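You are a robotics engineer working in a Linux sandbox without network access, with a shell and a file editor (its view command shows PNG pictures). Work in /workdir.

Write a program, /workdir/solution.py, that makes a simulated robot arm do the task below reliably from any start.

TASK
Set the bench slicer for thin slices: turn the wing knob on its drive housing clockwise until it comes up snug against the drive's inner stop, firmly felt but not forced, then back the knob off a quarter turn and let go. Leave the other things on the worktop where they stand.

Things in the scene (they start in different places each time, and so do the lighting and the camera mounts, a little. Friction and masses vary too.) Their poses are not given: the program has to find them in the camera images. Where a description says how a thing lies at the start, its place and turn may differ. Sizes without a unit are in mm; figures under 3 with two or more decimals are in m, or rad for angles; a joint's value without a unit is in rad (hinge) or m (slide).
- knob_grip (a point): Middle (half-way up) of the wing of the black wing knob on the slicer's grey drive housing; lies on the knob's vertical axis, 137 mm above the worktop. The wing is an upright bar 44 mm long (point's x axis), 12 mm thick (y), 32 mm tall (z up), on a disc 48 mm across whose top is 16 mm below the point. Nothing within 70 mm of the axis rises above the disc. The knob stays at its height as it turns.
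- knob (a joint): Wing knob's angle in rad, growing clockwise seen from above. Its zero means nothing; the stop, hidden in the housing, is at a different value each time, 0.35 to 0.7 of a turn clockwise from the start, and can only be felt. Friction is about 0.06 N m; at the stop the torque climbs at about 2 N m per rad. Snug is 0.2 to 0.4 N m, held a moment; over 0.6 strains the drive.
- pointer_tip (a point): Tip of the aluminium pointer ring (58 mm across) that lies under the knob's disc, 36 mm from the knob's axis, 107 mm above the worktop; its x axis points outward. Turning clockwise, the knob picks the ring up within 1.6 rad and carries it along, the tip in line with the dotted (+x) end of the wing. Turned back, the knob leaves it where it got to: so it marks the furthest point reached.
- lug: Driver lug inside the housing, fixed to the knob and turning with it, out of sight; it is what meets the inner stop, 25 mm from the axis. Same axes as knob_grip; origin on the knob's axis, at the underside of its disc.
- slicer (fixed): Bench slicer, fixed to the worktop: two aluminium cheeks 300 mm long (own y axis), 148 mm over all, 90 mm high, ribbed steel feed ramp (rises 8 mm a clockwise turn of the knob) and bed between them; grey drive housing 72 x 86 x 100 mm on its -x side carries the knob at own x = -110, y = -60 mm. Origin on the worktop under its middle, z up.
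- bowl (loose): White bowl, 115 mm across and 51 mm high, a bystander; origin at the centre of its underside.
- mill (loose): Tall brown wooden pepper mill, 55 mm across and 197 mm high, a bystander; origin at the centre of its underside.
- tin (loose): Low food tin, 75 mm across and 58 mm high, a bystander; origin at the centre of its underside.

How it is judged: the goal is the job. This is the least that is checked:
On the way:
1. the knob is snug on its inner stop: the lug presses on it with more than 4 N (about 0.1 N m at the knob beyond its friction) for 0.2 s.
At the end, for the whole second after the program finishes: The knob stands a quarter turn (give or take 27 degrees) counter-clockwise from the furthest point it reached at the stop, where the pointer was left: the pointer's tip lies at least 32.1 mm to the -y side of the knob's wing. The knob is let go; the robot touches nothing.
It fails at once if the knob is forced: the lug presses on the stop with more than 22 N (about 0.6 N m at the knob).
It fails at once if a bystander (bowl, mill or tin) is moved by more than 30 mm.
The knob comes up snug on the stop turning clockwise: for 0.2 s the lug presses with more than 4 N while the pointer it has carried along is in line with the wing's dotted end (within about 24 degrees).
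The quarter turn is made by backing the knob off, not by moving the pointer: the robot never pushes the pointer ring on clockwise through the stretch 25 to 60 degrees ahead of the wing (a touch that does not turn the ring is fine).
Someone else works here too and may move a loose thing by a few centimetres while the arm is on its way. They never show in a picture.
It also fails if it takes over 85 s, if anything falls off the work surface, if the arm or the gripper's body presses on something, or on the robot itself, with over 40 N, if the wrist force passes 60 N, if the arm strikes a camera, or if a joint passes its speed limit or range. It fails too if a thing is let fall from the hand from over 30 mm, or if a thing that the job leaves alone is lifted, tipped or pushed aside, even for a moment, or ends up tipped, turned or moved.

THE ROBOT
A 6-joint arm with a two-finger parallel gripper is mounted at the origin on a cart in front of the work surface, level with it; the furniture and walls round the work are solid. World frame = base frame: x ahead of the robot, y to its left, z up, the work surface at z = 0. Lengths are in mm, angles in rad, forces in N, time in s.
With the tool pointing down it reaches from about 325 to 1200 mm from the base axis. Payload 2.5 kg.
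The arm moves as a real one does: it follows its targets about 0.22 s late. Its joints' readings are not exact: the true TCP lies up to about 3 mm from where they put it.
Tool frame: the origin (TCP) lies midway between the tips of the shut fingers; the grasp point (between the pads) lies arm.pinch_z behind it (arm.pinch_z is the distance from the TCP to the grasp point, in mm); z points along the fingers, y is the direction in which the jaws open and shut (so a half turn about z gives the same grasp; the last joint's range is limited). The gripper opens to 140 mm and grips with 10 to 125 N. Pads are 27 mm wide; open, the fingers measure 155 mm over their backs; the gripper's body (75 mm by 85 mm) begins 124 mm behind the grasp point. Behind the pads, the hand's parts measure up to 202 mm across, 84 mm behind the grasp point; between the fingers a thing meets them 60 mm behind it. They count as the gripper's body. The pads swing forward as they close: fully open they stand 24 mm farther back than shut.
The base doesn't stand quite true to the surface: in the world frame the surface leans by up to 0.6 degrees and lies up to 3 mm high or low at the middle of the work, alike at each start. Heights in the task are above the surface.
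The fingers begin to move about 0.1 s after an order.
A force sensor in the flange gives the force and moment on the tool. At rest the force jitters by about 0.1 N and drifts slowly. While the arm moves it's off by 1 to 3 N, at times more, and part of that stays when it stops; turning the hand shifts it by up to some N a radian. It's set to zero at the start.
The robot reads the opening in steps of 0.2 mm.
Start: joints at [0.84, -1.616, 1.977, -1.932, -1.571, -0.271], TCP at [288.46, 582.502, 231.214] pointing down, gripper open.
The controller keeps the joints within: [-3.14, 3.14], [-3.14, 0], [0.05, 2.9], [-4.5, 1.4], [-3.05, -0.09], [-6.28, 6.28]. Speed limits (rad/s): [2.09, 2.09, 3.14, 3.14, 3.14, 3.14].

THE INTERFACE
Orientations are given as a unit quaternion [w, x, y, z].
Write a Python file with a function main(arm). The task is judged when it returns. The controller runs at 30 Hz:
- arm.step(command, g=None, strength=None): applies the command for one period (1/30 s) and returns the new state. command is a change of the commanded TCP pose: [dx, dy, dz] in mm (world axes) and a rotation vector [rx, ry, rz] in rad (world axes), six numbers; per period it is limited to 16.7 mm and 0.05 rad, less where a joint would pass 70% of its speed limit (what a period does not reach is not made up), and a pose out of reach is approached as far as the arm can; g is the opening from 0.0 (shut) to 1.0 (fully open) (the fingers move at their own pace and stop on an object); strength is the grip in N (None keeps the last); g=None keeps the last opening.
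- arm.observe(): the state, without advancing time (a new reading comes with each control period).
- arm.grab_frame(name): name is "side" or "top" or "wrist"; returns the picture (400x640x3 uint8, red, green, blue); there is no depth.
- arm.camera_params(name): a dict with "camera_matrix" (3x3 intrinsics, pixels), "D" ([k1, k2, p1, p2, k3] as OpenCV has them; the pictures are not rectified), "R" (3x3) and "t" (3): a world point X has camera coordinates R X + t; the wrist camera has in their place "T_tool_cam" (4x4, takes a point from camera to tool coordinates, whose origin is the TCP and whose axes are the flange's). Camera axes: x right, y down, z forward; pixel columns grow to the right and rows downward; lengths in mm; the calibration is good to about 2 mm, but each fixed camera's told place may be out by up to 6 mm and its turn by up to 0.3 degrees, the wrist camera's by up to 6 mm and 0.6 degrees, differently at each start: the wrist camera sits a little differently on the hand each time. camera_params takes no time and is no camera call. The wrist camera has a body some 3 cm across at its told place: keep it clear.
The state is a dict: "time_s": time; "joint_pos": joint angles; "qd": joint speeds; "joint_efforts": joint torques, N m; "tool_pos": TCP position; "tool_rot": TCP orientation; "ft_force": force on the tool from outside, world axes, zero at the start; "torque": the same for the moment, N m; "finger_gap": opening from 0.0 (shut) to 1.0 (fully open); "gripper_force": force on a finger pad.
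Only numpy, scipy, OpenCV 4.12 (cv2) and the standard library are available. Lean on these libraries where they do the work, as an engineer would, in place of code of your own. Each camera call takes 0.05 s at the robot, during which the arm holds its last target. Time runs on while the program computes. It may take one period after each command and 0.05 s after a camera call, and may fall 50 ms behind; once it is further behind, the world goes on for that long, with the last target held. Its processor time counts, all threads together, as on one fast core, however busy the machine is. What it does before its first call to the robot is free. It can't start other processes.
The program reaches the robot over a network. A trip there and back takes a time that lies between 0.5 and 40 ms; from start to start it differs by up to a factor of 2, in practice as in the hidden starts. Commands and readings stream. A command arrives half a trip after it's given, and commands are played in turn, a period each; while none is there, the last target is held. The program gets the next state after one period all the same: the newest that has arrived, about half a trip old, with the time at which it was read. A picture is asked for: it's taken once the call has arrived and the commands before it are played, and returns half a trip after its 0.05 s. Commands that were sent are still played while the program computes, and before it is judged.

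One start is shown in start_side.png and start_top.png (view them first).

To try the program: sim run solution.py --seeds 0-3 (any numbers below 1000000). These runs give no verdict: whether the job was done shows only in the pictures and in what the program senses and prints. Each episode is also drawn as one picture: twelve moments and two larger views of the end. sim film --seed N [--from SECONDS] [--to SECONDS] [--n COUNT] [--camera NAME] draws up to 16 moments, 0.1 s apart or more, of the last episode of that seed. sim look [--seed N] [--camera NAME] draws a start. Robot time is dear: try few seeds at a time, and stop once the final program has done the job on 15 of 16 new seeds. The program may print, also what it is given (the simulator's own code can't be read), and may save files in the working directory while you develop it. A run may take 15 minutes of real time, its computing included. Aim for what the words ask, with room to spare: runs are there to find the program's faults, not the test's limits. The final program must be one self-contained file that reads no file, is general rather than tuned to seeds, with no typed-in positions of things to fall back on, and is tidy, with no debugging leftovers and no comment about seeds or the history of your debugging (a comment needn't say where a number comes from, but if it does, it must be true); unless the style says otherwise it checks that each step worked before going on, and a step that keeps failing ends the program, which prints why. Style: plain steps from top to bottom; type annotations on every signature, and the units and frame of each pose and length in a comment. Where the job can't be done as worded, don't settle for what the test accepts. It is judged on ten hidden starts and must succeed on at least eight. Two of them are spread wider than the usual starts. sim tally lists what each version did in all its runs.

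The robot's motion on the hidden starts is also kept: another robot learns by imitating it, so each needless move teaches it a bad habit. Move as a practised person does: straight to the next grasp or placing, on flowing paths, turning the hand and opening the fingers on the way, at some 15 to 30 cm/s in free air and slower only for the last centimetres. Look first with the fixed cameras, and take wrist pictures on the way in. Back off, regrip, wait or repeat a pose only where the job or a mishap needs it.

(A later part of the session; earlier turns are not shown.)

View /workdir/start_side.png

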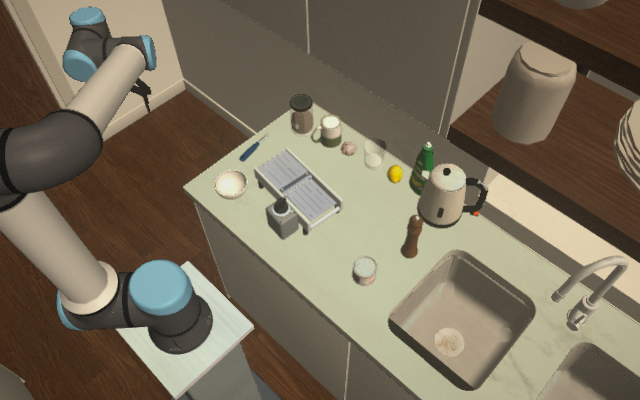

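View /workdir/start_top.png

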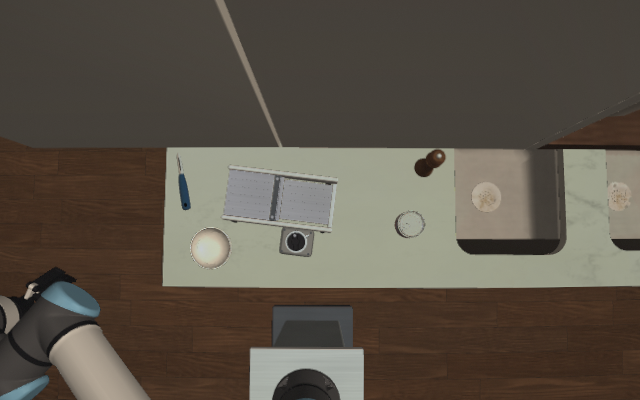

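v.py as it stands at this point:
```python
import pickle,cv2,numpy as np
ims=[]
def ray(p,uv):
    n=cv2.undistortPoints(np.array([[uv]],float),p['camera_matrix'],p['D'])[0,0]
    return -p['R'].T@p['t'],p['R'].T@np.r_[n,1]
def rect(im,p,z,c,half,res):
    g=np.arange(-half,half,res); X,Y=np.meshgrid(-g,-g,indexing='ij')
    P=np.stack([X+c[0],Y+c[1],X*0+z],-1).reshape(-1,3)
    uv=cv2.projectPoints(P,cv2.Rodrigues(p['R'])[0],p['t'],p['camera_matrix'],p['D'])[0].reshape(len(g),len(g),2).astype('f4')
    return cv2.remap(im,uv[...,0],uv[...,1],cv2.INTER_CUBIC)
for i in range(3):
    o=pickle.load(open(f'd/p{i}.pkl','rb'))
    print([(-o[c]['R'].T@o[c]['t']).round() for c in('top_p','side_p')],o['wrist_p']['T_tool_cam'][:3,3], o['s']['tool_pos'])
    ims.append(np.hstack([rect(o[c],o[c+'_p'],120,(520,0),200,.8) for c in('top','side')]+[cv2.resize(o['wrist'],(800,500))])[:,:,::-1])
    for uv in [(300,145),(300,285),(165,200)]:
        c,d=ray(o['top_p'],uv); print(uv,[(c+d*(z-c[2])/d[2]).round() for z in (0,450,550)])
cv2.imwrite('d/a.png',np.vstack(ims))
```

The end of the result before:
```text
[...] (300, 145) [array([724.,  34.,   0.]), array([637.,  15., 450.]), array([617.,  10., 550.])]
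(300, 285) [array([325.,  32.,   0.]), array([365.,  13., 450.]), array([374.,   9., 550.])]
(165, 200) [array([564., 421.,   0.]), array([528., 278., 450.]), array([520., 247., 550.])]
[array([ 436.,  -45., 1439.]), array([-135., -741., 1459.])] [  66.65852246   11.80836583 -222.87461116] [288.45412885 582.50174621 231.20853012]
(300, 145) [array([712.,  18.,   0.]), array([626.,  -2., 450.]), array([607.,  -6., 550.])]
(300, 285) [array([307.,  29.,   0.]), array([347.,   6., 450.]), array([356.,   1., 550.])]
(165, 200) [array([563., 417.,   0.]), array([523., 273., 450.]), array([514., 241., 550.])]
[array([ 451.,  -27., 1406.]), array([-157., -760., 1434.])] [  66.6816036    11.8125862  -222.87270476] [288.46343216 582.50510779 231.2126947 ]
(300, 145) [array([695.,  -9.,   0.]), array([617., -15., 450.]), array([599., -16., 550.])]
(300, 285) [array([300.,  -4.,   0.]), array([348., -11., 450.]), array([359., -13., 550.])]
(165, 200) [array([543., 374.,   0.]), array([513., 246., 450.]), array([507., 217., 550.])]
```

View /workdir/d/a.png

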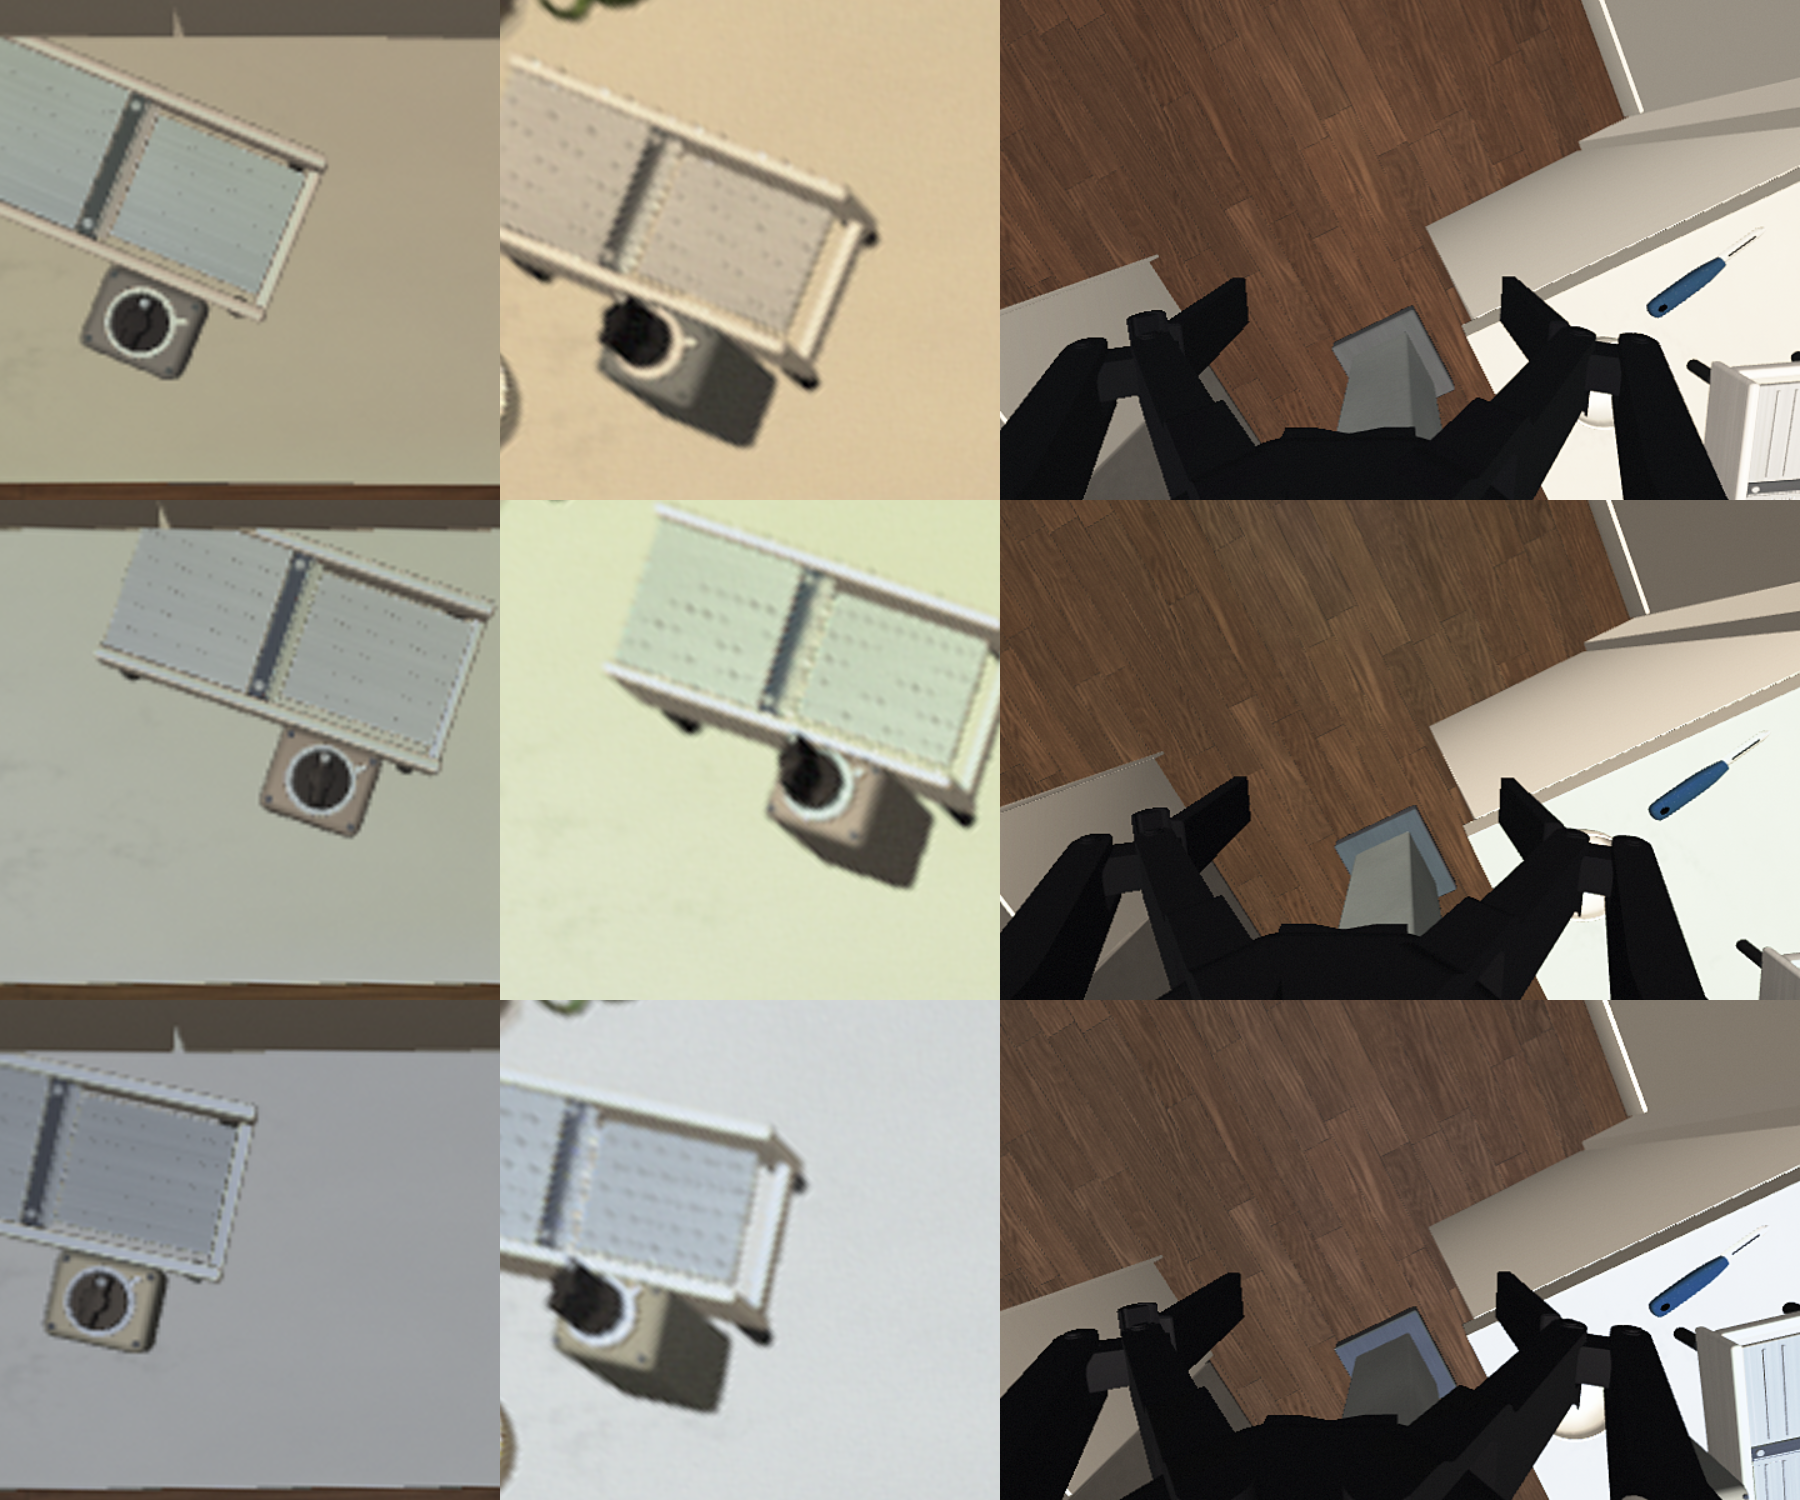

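```bash
cd /workdir; cat > v2.py <<'E'
import pickle,cv2,numpy as np
o=pickle.load(open(f'd/p0.pkl','rb'))
f=lambda im:cv2.resize(np.clip(im[:,:,::-1]*1.8,0,255).astype('u1'),None,fx=2,fy=2,interpolation=cv2.INTER_CUBIC)
cv2.imwrite('d/a.png',np.vstack([f(o['top']),f(o['side'])]))
E
python3 v2.py
```

View /workdir/d/a.png

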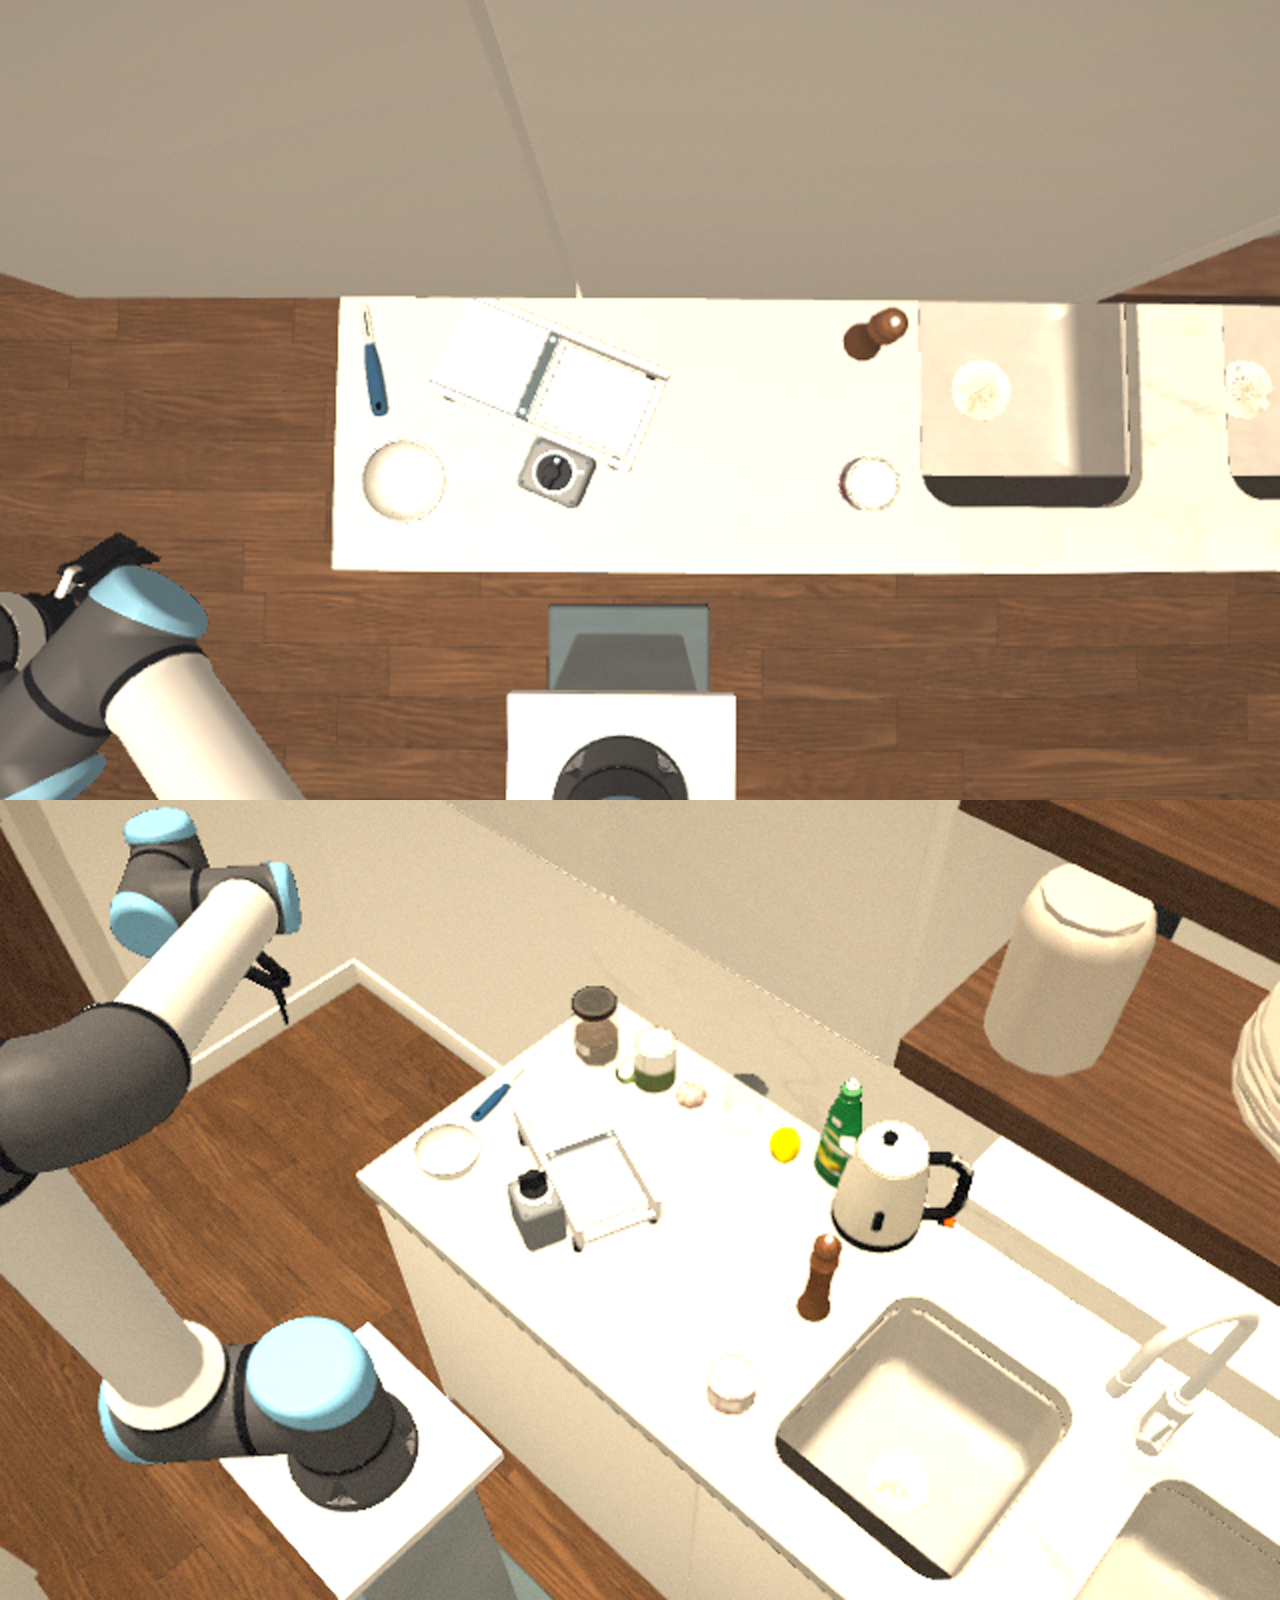

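```bash
cd /workdir; cat > v3.py <<'E'
import pickle,cv2,numpy as np
o=pickle.load(open(f'd/p0.pkl','rb'))
def ray(p,uv):
    n=cv2.undistortPoints(np.array([[uv]],float),p['camera_matrix'],p['D'])[0,0]
    return -p['R'].T@p['t'],p['R'].T@np.r_[n,1]
def tri(a,b):
    c,d=ray(o['top_p'],np.array(a)/2);e,f=ray(o['side_p'],(np.array(b)-[0,800])/2)
    s=np.linalg.lstsq(np.c_[d,-f],e-c,rcond=None)[0];print((c+s[0]*d).round(),(e+s[1]*f).round())
tri((579,296),(612,900));tri((1098,302),(895,1062));tri((889,324),(827,1245));tri((553,471),(533,1185))
E
python3 v3.py
```

```text
[600.  25. 617.] [594.  29. 616.]
[ 595. -396.  631.] [ 590. -393.  628.]
[ 649. -340.  170.] [ 644. -336.  168.]
[463.  89. 110.] [456.  95. 110.]
```

```bash
cd /workdir; rm d/l*.png; for s in $(seq 0 39); do f=$(sim look --seed $s --camera top | sed 's/picture: //'); cp $f d/lt$s.png; done; python3 -c "
import cv2,numpy as np,pickle
ims=[cv2.imread(f'd/lt{i}.png')[120:300,150:470] for i in range(40)]
cv2.imwrite('d/t.png',np.vstack([np.hstack(ims[i:i+5]) for i in range(0,40,5)]))
r=[]
for i in range(3):
  w=pickle.load(open(f'd/p{i}.pkl','rb'))['wrist'][:,:,::-1]
  r.append(cv2.resize(np.clip(np.hstack([w[205:275,150:220],w[205:275,380:450]])*3.,0,255).astype('u1'),None,fx=7,fy=7,interpolation=0))
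cv2.imwrite('d/a.png',np.vstack(r))
"
```

View /workdir/d/t.png

View /workdir/d/a.png

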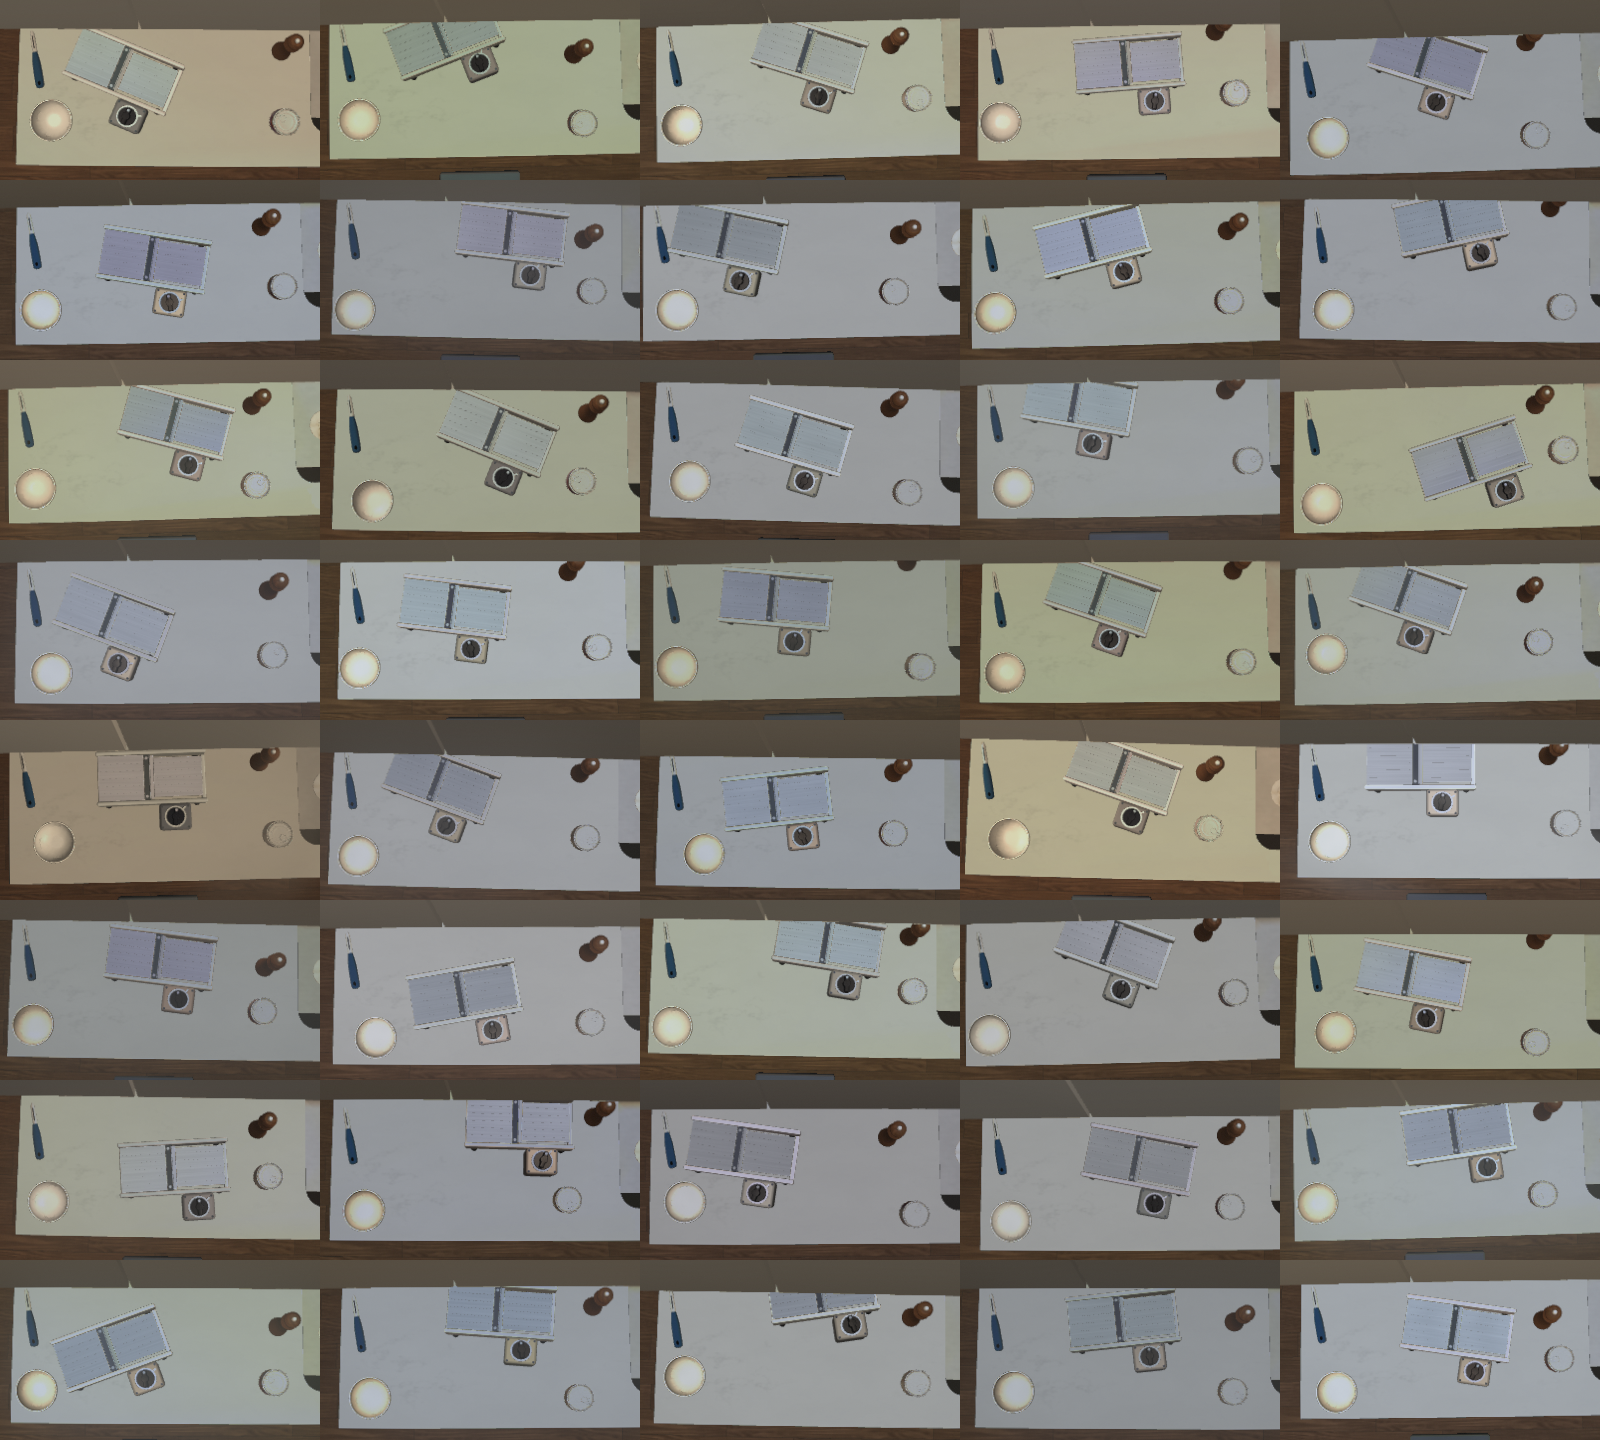

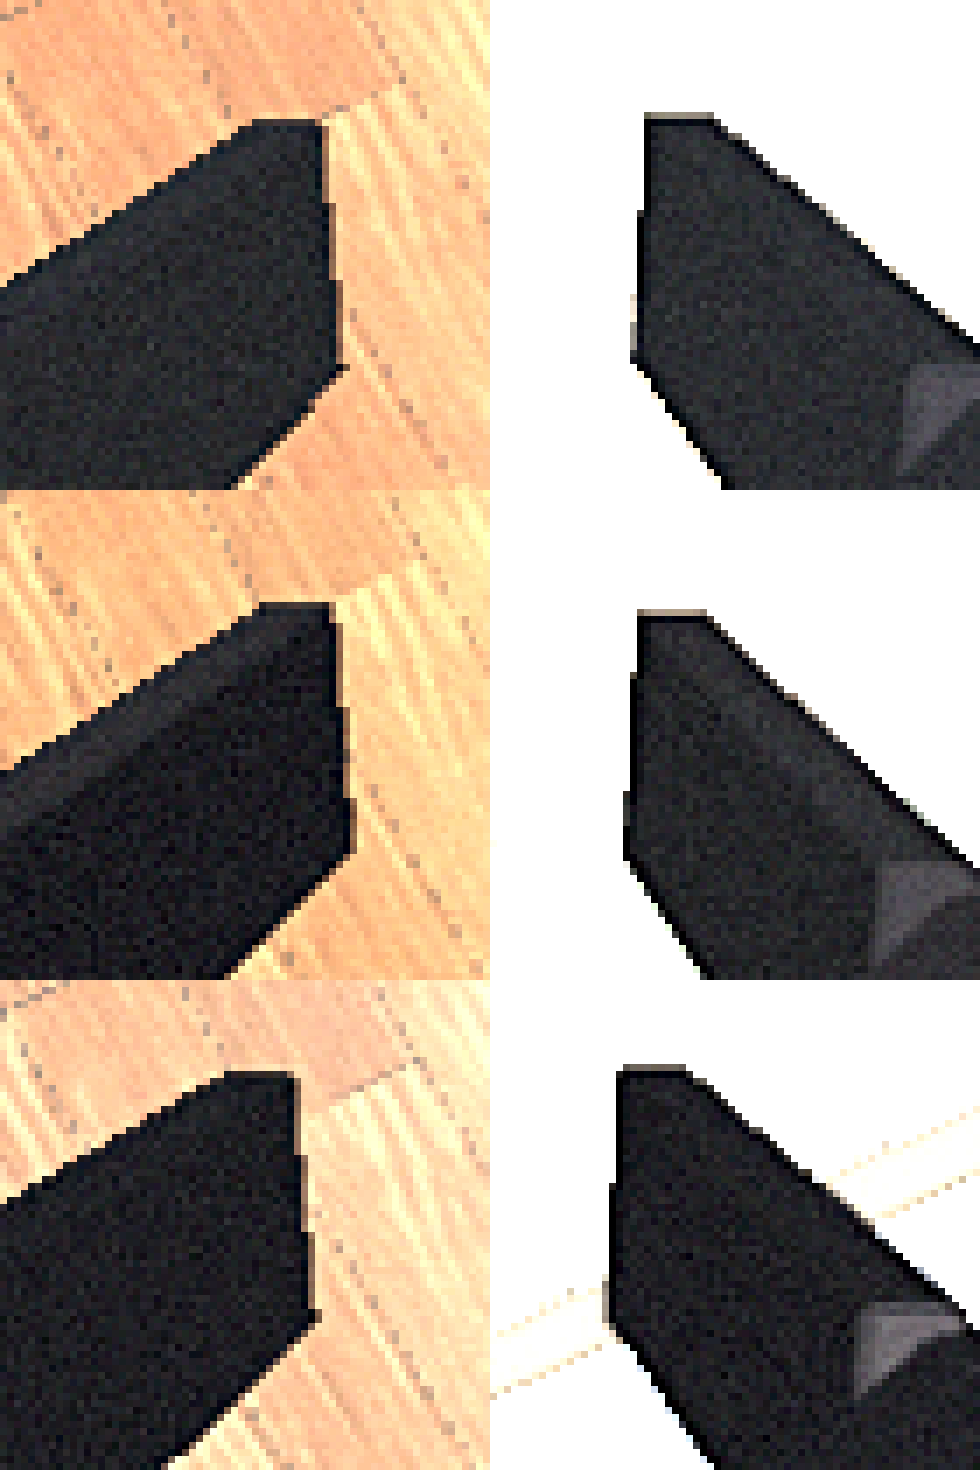

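```bash
cd /workdir; cat > vis.py <<'E'
import numpy as np, cv2
def plane_view(img,p,centre,half,res):
    H=np.c_[p['R'][:,0]*res,p['R'][:,1]*res,p['R']@(centre-np.r_[half,0])+p['t']]
    size=tuple(int(round(2*h/res))+1 for h in half)
    m=cv2.initUndistortRectifyMap(p['camera_matrix'],p['D'],np.linalg.inv(H),np.eye(3),size,cv2.CV_32FC1)
    return cv2.remap(img,*m,cv2.INTER_CUBIC)
E
cat > v4.py <<'E'
from vis import *
import pickle
p=pickle.load(open('d/p0.pkl','rb'))['top_p']
res=1.5;g=np.arange(-23,24)*res;r=np.hypot(*np.meshgrid(g,g))
T=np.select([r<24,r<29],[0,1.],.45).astype('f4');T=cv2.GaussianBlur(T,(0,0),1.);M=(r<34.5).astype('f4')
ims=[]
for i in range(40):
    im=cv2.imread(f'd/lt{i}.png');G=im.max(2).astype('f4')
    c=np.array([550,0,112.]);h=np.array([300,450.])
    v=plane_view(G,p,c,h,res);s=cv2.matchTemplate(v,T,cv2.TM_CCOEFF_NORMED,mask=M);s=np.nan_to_num(s,posinf=0)
    _,b,_,l=cv2.minMaxLoc(s);cv2.circle(s,l,25,0,-1)
    k=np.r_[c[:2]-h+(np.array(l)+23)*res,153]
    print(i,round(b,2),round(s.max(),2),k)
    ims.append(plane_view(im,p,k,np.array([50,50.]),.5)[:200,:200])
cv2.imwrite('d/a.png',np.vstack([np.hstack(ims[i:i+8]) for i in range(0,40,8)]))
E
python3 v4.py
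```

View /workdir/d/a.png

```text
0 0.93 0.68 [463.   88.5 153. ]
1 0.94 0.69 [601.    4.5 153. ]
2 0.93 0.69 [514. -45. 153.]
3 0.91 0.69 [502. -87. 153.]
4 0.94 0.69 [499.   13.5 153. ]
5 0.88 0.73 [446.5 -22.5 153. ]
6 0.93 0.7 [ 518.5 -129.   153. ]
7 0.91 0.7 [502. 159. 153.]
8 0.92 0.71 [527.5  -6.  153. ]
9 0.87 0.7 [ 577.  -103.5  153. ]
10 0.93 0.7 [491.5 -70.5 153. ]
11 0.95 0.67 [458.5 -58.5 153. ]
12 0.93 0.72 [451.  -9. 153.]
13 0.93 0.67 [547.   76.5 153. ]
14 0.9 0.68 [ 425.5 -169.5  153. ]
15 0.86 0.67 [443.5 112.5 153. ]
16 0.92 0.72 [481.  27. 153.]
17 0.94 0.63 [500.5  18.  153. ]
18 0.92 0.69 [506.5  30.  153. ]
19 0.93 0.71 [514.   70.5 153. ]
20 0.92 0.69 [514.  -37.5 153. ]
21 0.92 0.7 [490.   91.5 153. ]
22 0.9 0.7 [463.   -4.5 153. ]
23 0.95 0.68 [512.5 -27.  153. ]
24 0.92 0.7 [551.5  -3.  153. ]
25 0.94 0.7 [506.5 -45.  153. ]
26 0.9 0.7 [427. -30. 153.]
27 0.92 0.71 [ 547. -117.  153.]
28 0.95 0.69 [532.   0. 153.]
29 0.94 0.7 [457.  39. 153.]
30 0.93 0.7 [436. -99. 153.]
31 0.83 0.71 [ 556.  -160.5  153. ]
32 0.94 0.72 [470.5 115.5 153. ]
33 0.95 0.7 [443.5 -87.  153. ]
34 0.95 0.67 [ 539.5 -120.   153. ]
35 0.94 0.68 [455.5  40.5 153. ]
36 0.92 0.69 [ 530.5 -105.   153. ]
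37 0.94 0.71 [ 598. -132.  153.]
38 0.91 0.67 [514. -75. 153.]
39 0.92 0.69 [475.  -88.5 153. ]
```

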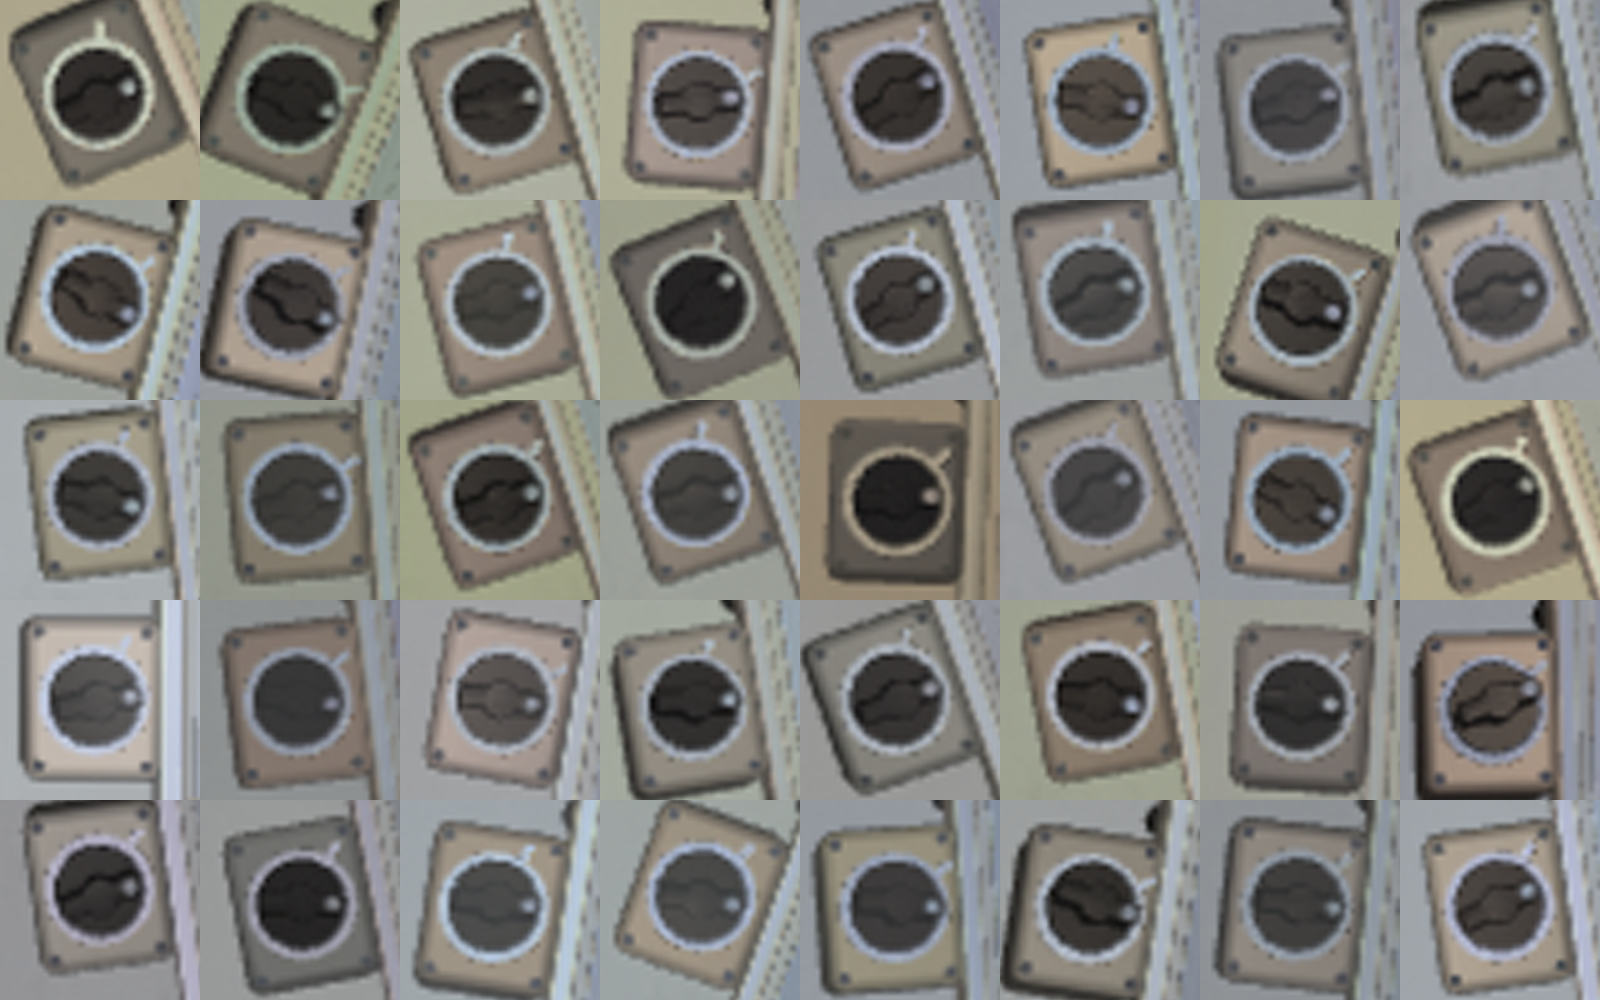

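```bash
cd /workdir; cat > solution.py <<'E'
"""Set the bench slicer: turn its wing knob clockwise until snug, back off a quarter turn, let go.

Lengths are in mm and angles in rad. "World" is the robot's base frame. The hand points straight
down throughout, so its pose is [x, y, z, yaw]: the TCP in the world frame and the heading of the
tool's x axis, counter-clockwise seen from above. A clockwise turn therefore lowers the yaw.
"""
from typing import Any

import cv2
import numpy as np
from scipy.ndimage import map_coordinates
from scipy.optimize import least_squares
from scipy.signal.windows import tukey
from scipy.spatial.transform import Rotation

DT = 1 / 30  # s, control period

# The knob: heights in mm above the worktop, radii in mm from its axis.
RING_Z = 109.0
WING_TOP_Z = 153.0
DISC_RADIUS = 24.0
RING_RADIUS = 29.0
DOT_RADIUS = 16.5
POINTER_RADIUS = 33.0  # on the pointer's tongue, between the ring's rim and its tip
WING_THICKNESS = 12.0  # mm
NEAREST_STOP = 0.35 * 2 * np.pi  # rad clockwise from the start
FARTHEST_STOP = 0.7 * 2 * np.pi  # rad clockwise from the start

# The hand.
FULL_OPENING = 140.0  # mm
LOOK_OPENING = 72.0  # mm, the wrist camera sees the whole ring between the fingers
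CLEAR_OPENING = 36.0  # mm, the pads clear the wing
GRIP_FORCE = 50.0  # N
# Corners of the pads' tips with the hand fully open: mm, tool frame.
PAD_CORNERS = np.array([[13.5, -70, -24], [-13.5, -70, -24], [13.5, 70, -24], [-13.5, 70, -24]])

# Heights of the TCP: mm, world z.
TRAVEL_Z = 180.0  # fingertips pass over the wing, the wrist passes under the wall cupboard
GRASP_Z = 130.0  # fingertips 9 mm above the disc

TRAVEL_SPEED = 270.0  # mm/s
FREE_TURN_SPEED = 1.2  # rad/s, where the stop cannot be
FEEL_SPEED = 0.45  # rad/s, where it can
STOP_STIFFNESS = 2.0  # N m/rad
SNUG_TORQUE = 0.30  # N m


class StepFailed(Exception):
    """A step did not work; the message says why."""


class Hand:
    """The arm with its tool pointing down; keeps the commanded pose and the newest state."""

    def __init__(self, arm: Any) -> None:
        self.arm = arm
        self.state = arm.observe()
        self.target = np.r_[self.state["tool_pos"], heading(self.state)]  # pose, world

    def step(self, pose: np.ndarray, opening: float | None = None) -> None:
        """Command a pose ([mm, mm, mm, rad], world) and an opening (mm) for one period."""
        dx, dy, dz, dyaw = pose - self.target
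        g = None if opening is None else opening / FULL_OPENING
        self.state = self.arm.step([dx, dy, dz, 0.0, 0.0, dyaw], g=g, strength=GRIP_FORCE)
        self.target = pose.copy()

    def yaw(self) -> float:
        """Measured yaw (rad, world), unwrapped to lie near the commanded one."""
        return self.target[3] + wrap(heading(self.state) - self.target[3])

    def gap(self) -> float:
        """Measured opening, mm."""
        return self.state["finger_gap"] * FULL_OPENING


def wrap(angle: float, period: float = 2 * np.pi) -> float:
    """The angle (rad) brought within half a period of zero."""
    return (angle + period / 2) % period - period / 2


def tool_rotation(state: dict) -> np.ndarray:
    """Rotation matrix from the tool frame to the world frame."""
    return Rotation.from_quat(np.roll(state["tool_rot"], -1)).as_matrix()


def heading(state: dict) -> float:
    """Heading of the tool's x axis: rad, world."""
    x_axis = tool_rotation(state)[:, 0]
    return float(np.arctan2(x_axis[1], x_axis[0]))


def ease(duration: float, ramp: float) -> np.ndarray:
    """Share of a move done after each period: steady speed between smooth ramps (times in s)."""
    speed = tukey(round(duration / DT) + 2, min(1.0, 2 * ramp / duration))[1:-1]
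    return np.cumsum(speed) / speed.sum()


# ---------------------------------------------------------------- seeing

def plane_view(image: np.ndarray, camera: dict, centre: np.ndarray, half: np.ndarray,
               scale: float) -> np.ndarray:
    """Brightness of a level plane, columns along world x and rows along world y.

    centre: middle of the view (mm, world); half: its half sizes (mm); scale: mm per pixel.
    """
    rot = camera["R"]
    corner = rot @ (centre - np.r_[half, 0]) + camera["t"]  # mm, camera frame
    to_camera = np.c_[rot[:, :2] * scale, corner]
    size = tuple(round(2 * h / scale) + 1 for h in half)
    maps = cv2.initUndistortRectifyMap(camera["camera_matrix"], camera["D"],
                                       np.linalg.inv(to_camera), np.eye(3), size, cv2.CV_32FC1)
    grey = cv2.cvtColor(image, cv2.COLOR_RGB2GRAY).astype(np.float32)
    return cv2.remap(grey, *maps, cv2.INTER_LINEAR)


def find_ring(image: np.ndarray, camera: dict, near: np.ndarray, half: np.ndarray,
              scale: float) -> tuple[np.ndarray, float]:
    """The knob's axis ([x, y] mm, world) within half (mm) of near, and the match's score (0..1).

    Looks for a dark disc in a bright ring on the grey housing; scale is in mm per pixel.
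    """
    n = round(34 / scale)
    radius = np.hypot(*np.mgrid[-n:n + 1, -n:n + 1]) * scale  # mm
    pattern = np.select([radius < DISC_RADIUS, radius < RING_RADIUS], [0.0, 1.0], 0.45)
    pattern = cv2.GaussianBlur(pattern.astype(np.float32), (0, 0), 1.0)
    mask = (radius <= n * scale).astype(np.float32)
    view = plane_view(image, camera, np.r_[near, RING_Z], half + n * scale, scale)
    scores = cv2.matchTemplate(view, pattern, cv2.TM_CCOEFF_NORMED, mask=mask)
    _, score, _, pixel = cv2.minMaxLoc(np.nan_to_num(scores, posinf=0.0))
    return near - half + np.array(pixel) * scale, score


def brightest_heading(image: np.ndarray, camera: dict, centre: np.ndarray,
                      radius: float) -> float:
    """Heading (rad, world) of the bright mark on a level circle (centre in mm, world; mm)."""
    scale, half = 0.5, 40.0  # mm per pixel, mm
    view = plane_view(image, camera, centre, np.full(2, half), scale)
    view = cv2.GaussianBlur(view, (0, 0), 1.5 / scale)
    angles = np.radians(np.arange(-180, 180))
    rows_cols = (half + radius * np.array([np.sin(angles), np.cos(angles)])) / scale
    return float(angles[np.argmax(map_coordinates(view, rows_cols, order=1))])


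def wing_heading(image: np.ndarray, camera: dict, axis: np.ndarray) -> float:
    """Heading (rad, world) of the wing's dotted end; axis is [x, y] in mm, world."""
    return brightest_heading(image, camera, np.r_[axis, WING_TOP_Z], DOT_RADIUS)


def calibrate_wrist(image: np.ndarray, told: dict) -> dict:
    """The wrist camera with its mount corrected to fit the open pads' corners in the picture."""
    def mount(change: np.ndarray) -> np.ndarray:
        """Camera-to-tool transform after a shift (mm) and a turn (rad), both in tool axes."""
        result = told["T_tool_cam"].copy()
        result[:3, 3] += change[:3]
        result[:3, :3] = Rotation.from_rotvec(change[3:]).as_matrix() @ result[:3, :3]
        return result

    def corner_pixels(change: np.ndarray) -> np.ndarray:
        """Where the pads' corners would show with that mount: [column, row] each."""
        to_camera = np.linalg.inv(mount(change))
        points = PAD_CORNERS @ to_camera[:3, :3].T + to_camera[:3, 3]  # mm, camera frame
        return cv2.projectPoints(points, np.zeros(3), np.zeros(3), told["camera_matrix"],
                                 told["D"])[0][:, 0]

    # Each corner is the black pad's farthest point in its own direction in the picture.
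    outward = np.array([[1, -1], [1, 0.35], [-1, -1], [-1, 0.35]])
    brightness = image.max(axis=2)
    seen = []
    for pixel, direction in zip(corner_pixels(np.zeros(6)), outward):
        left, top = pixel.astype(int) - 22
        patch = brightness[top:top + 45, left:left + 45]
        dark = (patch < 1.5 * np.percentile(patch, 3) + 18).astype(np.uint8)
        dark = cv2.morphologyEx(dark, cv2.MORPH_OPEN, np.ones((3, 3), np.uint8))
        points = np.argwhere(dark)[:, ::-1] + [left, top]
        if not len(points):
            raise StepFailed("the wrist camera does not see the finger pads")
        seen.append(points[np.argmax(points @ direction)] + 0.5 * direction)

    spread = np.array([4, 4, 4, 0.006, 0.006, 0.006])  # mm and rad, doubt in the told mount
    fit = least_squares(lambda change: np.r_[(corner_pixels(change) - seen).ravel() / 0.7,
                                             change / spread], np.zeros(6), x_scale=spread)
    if np.abs(corner_pixels(fit.x) - seen).max() > 4:
        raise StepFailed("the pads' corners in the wrist picture do not fit the hand")
    return {**told, "T_tool_cam": mount(fit.x)}


def wrist_picture(hand: Hand, wrist: dict) -> tuple[np.ndarray, dict]:
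    """A wrist picture and the camera's world pose (R, t in mm) when it was taken."""
    before = hand.state
    image = hand.arm.grab_frame("wrist")
    after = hand.state = hand.arm.observe()
    elapsed = max(after["time_s"] - before["time_s"], DT)  # s
    share = np.clip(1 - 0.035 / elapsed, 0, 1)  # the picture is about 35 ms older than `after`
    tool = np.eye(4)  # tool to world, mm
    tool[:3, :3] = tool_rotation(after)
    tool[:3, 3] = (1 - share) * before["tool_pos"] + share * after["tool_pos"]
    to_camera = np.linalg.inv(tool @ wrist["T_tool_cam"])
    return image, {**wrist, "R": to_camera[:3, :3], "t": to_camera[:3, 3]}


# ---------------------------------------------------------------- the steps

def locate_knob(arm: Any) -> tuple[np.ndarray, float]:
    """From the top camera: the knob's axis ([x, y] mm, world) and the wing's heading (rad)."""
    image, camera = arm.grab_frame("top"), arm.camera_params("top")
    middle, half = np.array([550.0, 0.0]), np.array([240.0, 450.0])  # mm, world: area searched
    axis, score = find_ring(image, camera, middle, half, 1.5)
    if score < 0.75:
        raise StepFailed(f"the top camera does not see the knob (best match {score:.2f})")
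    return axis, wing_heading(image, camera, axis)


def reach_wing(hand: Hand, wrist: dict, axis: np.ndarray, wing: float) -> None:
    """One sweep to the knob and down round the wing, corrected by a wrist picture on the way.

    axis: [x, y] in mm, world; wing: heading in rad, world.
    """
    start = hand.target.copy()
    # Of the two grasps, take the one that leaves the last joint room for the longest turn.
    base_turn = np.arctan2(axis[1], axis[0]) - np.arctan2(start[1], start[0])
    centred_yaw = start[3] + base_turn + hand.state["joint_pos"][5] + 0.5
    yaw = centred_yaw + wrap(wing - centred_yaw, np.pi)

    across = ease(np.linalg.norm(axis - start[:2]) / TRAVEL_SPEED + 0.7, 0.7)
    down = ease(1.2, 0.5)
    over_knob, overlap = len(across), 10  # periods; the descent begins before the sweep ends
    path = np.tile(np.r_[axis, TRAVEL_Z, yaw], (over_knob - overlap + len(down), 1))
    path[:over_knob, :2] = start[:2] + np.outer(across, axis - start[:2])
    early = ease(0.7 * over_knob * DT, 0.5)
    path[:len(early), 2] = start[2] + early * (TRAVEL_Z - start[2])
    turn = ease(max(0.85 * over_knob * DT, abs(yaw - start[3]) / 1.4 + 0.4), 0.4)[:over_knob]
    path[:len(turn), 3] = start[3] + turn * (yaw - start[3])
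    path[-len(down):, 2] -= down * (TRAVEL_Z - GRASP_Z)
    for pose in path[:over_knob]:
        hand.step(pose, LOOK_OPENING)

    image, camera = wrist_picture(hand, wrist)
    seen_axis, score = find_ring(image, camera, axis, np.full(2, 20.0), 0.5)
    print("wrist", seen_axis - axis, score, wing, wing_heading(image, camera, seen_axis))
    if score < 0.6:
        raise StepFailed(f"the wrist camera does not see the knob (best match {score:.2f})")
    twist = wrap(wing_heading(image, camera, seen_axis) - yaw, np.pi)
    correction = np.r_[seen_axis - axis, 0.0, twist]  # mm and rad, world

    rest = path[over_knob:]
    blend = ease(0.5, 0.25)
    rest[:len(blend)] += np.outer(blend, correction)
    rest[len(blend):] += correction
    free_force = hand.state["ft_force"]  # N, world
    for pose in rest:
        hand.step(pose, CLEAR_OPENING)
        if np.linalg.norm(hand.state["ft_force"] - free_force) > 15:
            raise StepFailed("the fingers met something on the way down to the wing")


def main(arm: Any) -> None:
    hand = Hand(arm)
    axis, wing = locate_knob(arm)
    wrist = calibrate_wrist(arm.grab_frame("wrist"), arm.camera_params("wrist"))
    print(axis, wing, wrist["T_tool_cam"][:3, 3] - arm.camera_params("wrist")["T_tool_cam"][:3, 3])
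    reach_wing(hand, wrist, axis, wing)
    for _ in range(30):
        hand.step(hand.target, 0.0)
    y0 = hand.yaw(); t0 = hand.state["torque"][2]
    for _ in range(400):
        if hand.state["torque"][2] - t0 > 0.22 or y0 - hand.yaw() > 4.7: break
        v = 0.8 if y0 - hand.target[3] < 1.9 else 0.35
        hand.step(hand.target - [0, 0, 0, v * DT])
    for _ in range(20):
        hand.step(hand.target)
    p = hand.target.copy()
    for s in ease(1.7, 0.4):
        hand.step(p + [0, 0, 0, s * np.pi / 2])
    for _ in range(10):
        hand.step(hand.target)
    for _ in range(10):
        hand.step(hand.target, LOOK_OPENING)
    p = hand.target.copy()
    for s in ease(0.8, 0.4):
        hand.step(p + [0, 0, s * 48, 0])
    for _ in range(8):
        hand.step(hand.target)
    wrist_picture(hand, wrist)
E
cat > wrap.txt <<'E'


_main = main
def main(arm):
    import pickle, hashlib
    class P:
        pinch_z=arm.pinch_z
        def __init__(s): s.log=[]; s.pics=[]
        def observe(s): return arm.observe()
        def camera_params(s,n): return arm.camera_params(n)
        def grab_frame(s,n):
            b=arm.observe(); im=arm.grab_frame(n); s.pics.append((n,im,arm.camera_params(n),b,arm.observe())); return im
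        def step(s,c,g=None,strength=None):
            st=arm.step(c,g=g,strength=strength); s.log.append((np.array(c),g,strength,st)); return st
    p=P()
    try: _main(p)
    finally:
        h='%.0f'%abs(p.pics[0][2]['t'].sum()*100)
        print('log',h); pickle.dump((p.log,p.pics),open('d/r%s.pkl'%h,'wb'))
E
cat > v5.py <<'E'
from solution import *
import pickle,time
for i in range(3):
    o=pickle.load(open(f'd/p{i}.pkl','rb'));t=time.time()
    w=calibrate_wrist(o['wrist'],o['wrist_p']);t1=time.time()
    print(w['T_tool_cam'][:3,3]-o['wrist_p']['T_tool_cam'][:3,3],np.degrees(Rotation.from_matrix(w['T_tool_cam'][:3,:3]@o['wrist_p']['T_tool_cam'][:3,:3].T).as_rotvec()),t1-t)
    a,s=find_ring(o['top'],o['top_p'],np.array([550.,0]),np.array([240.,450]),1.5);print(a,s,wing_heading(o['top'],o['top_p'],a),time.time()-t1)
E
python3 v5.py
```

```text
[ 2.61019802 -0.10441     2.75437718] [-0.06526143  0.04618421  0.13743297] 0.012848138809204102
[463.   88.5] 0.9361540675163269 -0.4188790204786391 0.04523277282714844
[ 3.71582668 -0.05908159 -0.55131148] [ 0.07389832 -0.00310314 -0.27103046] 0.011063814163208008
[497.5 -57. ] 0.9336972832679749 -0.15707963267948966 0.044657230377197266
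[0.18057862 2.31057702 2.2417278 ] [-0.14039896 -0.02168116  0.10925841] 0.010558843612670898
[479.5 123. ] 0.9174375534057617 -0.5061454830783556 0.043142080307006836
```

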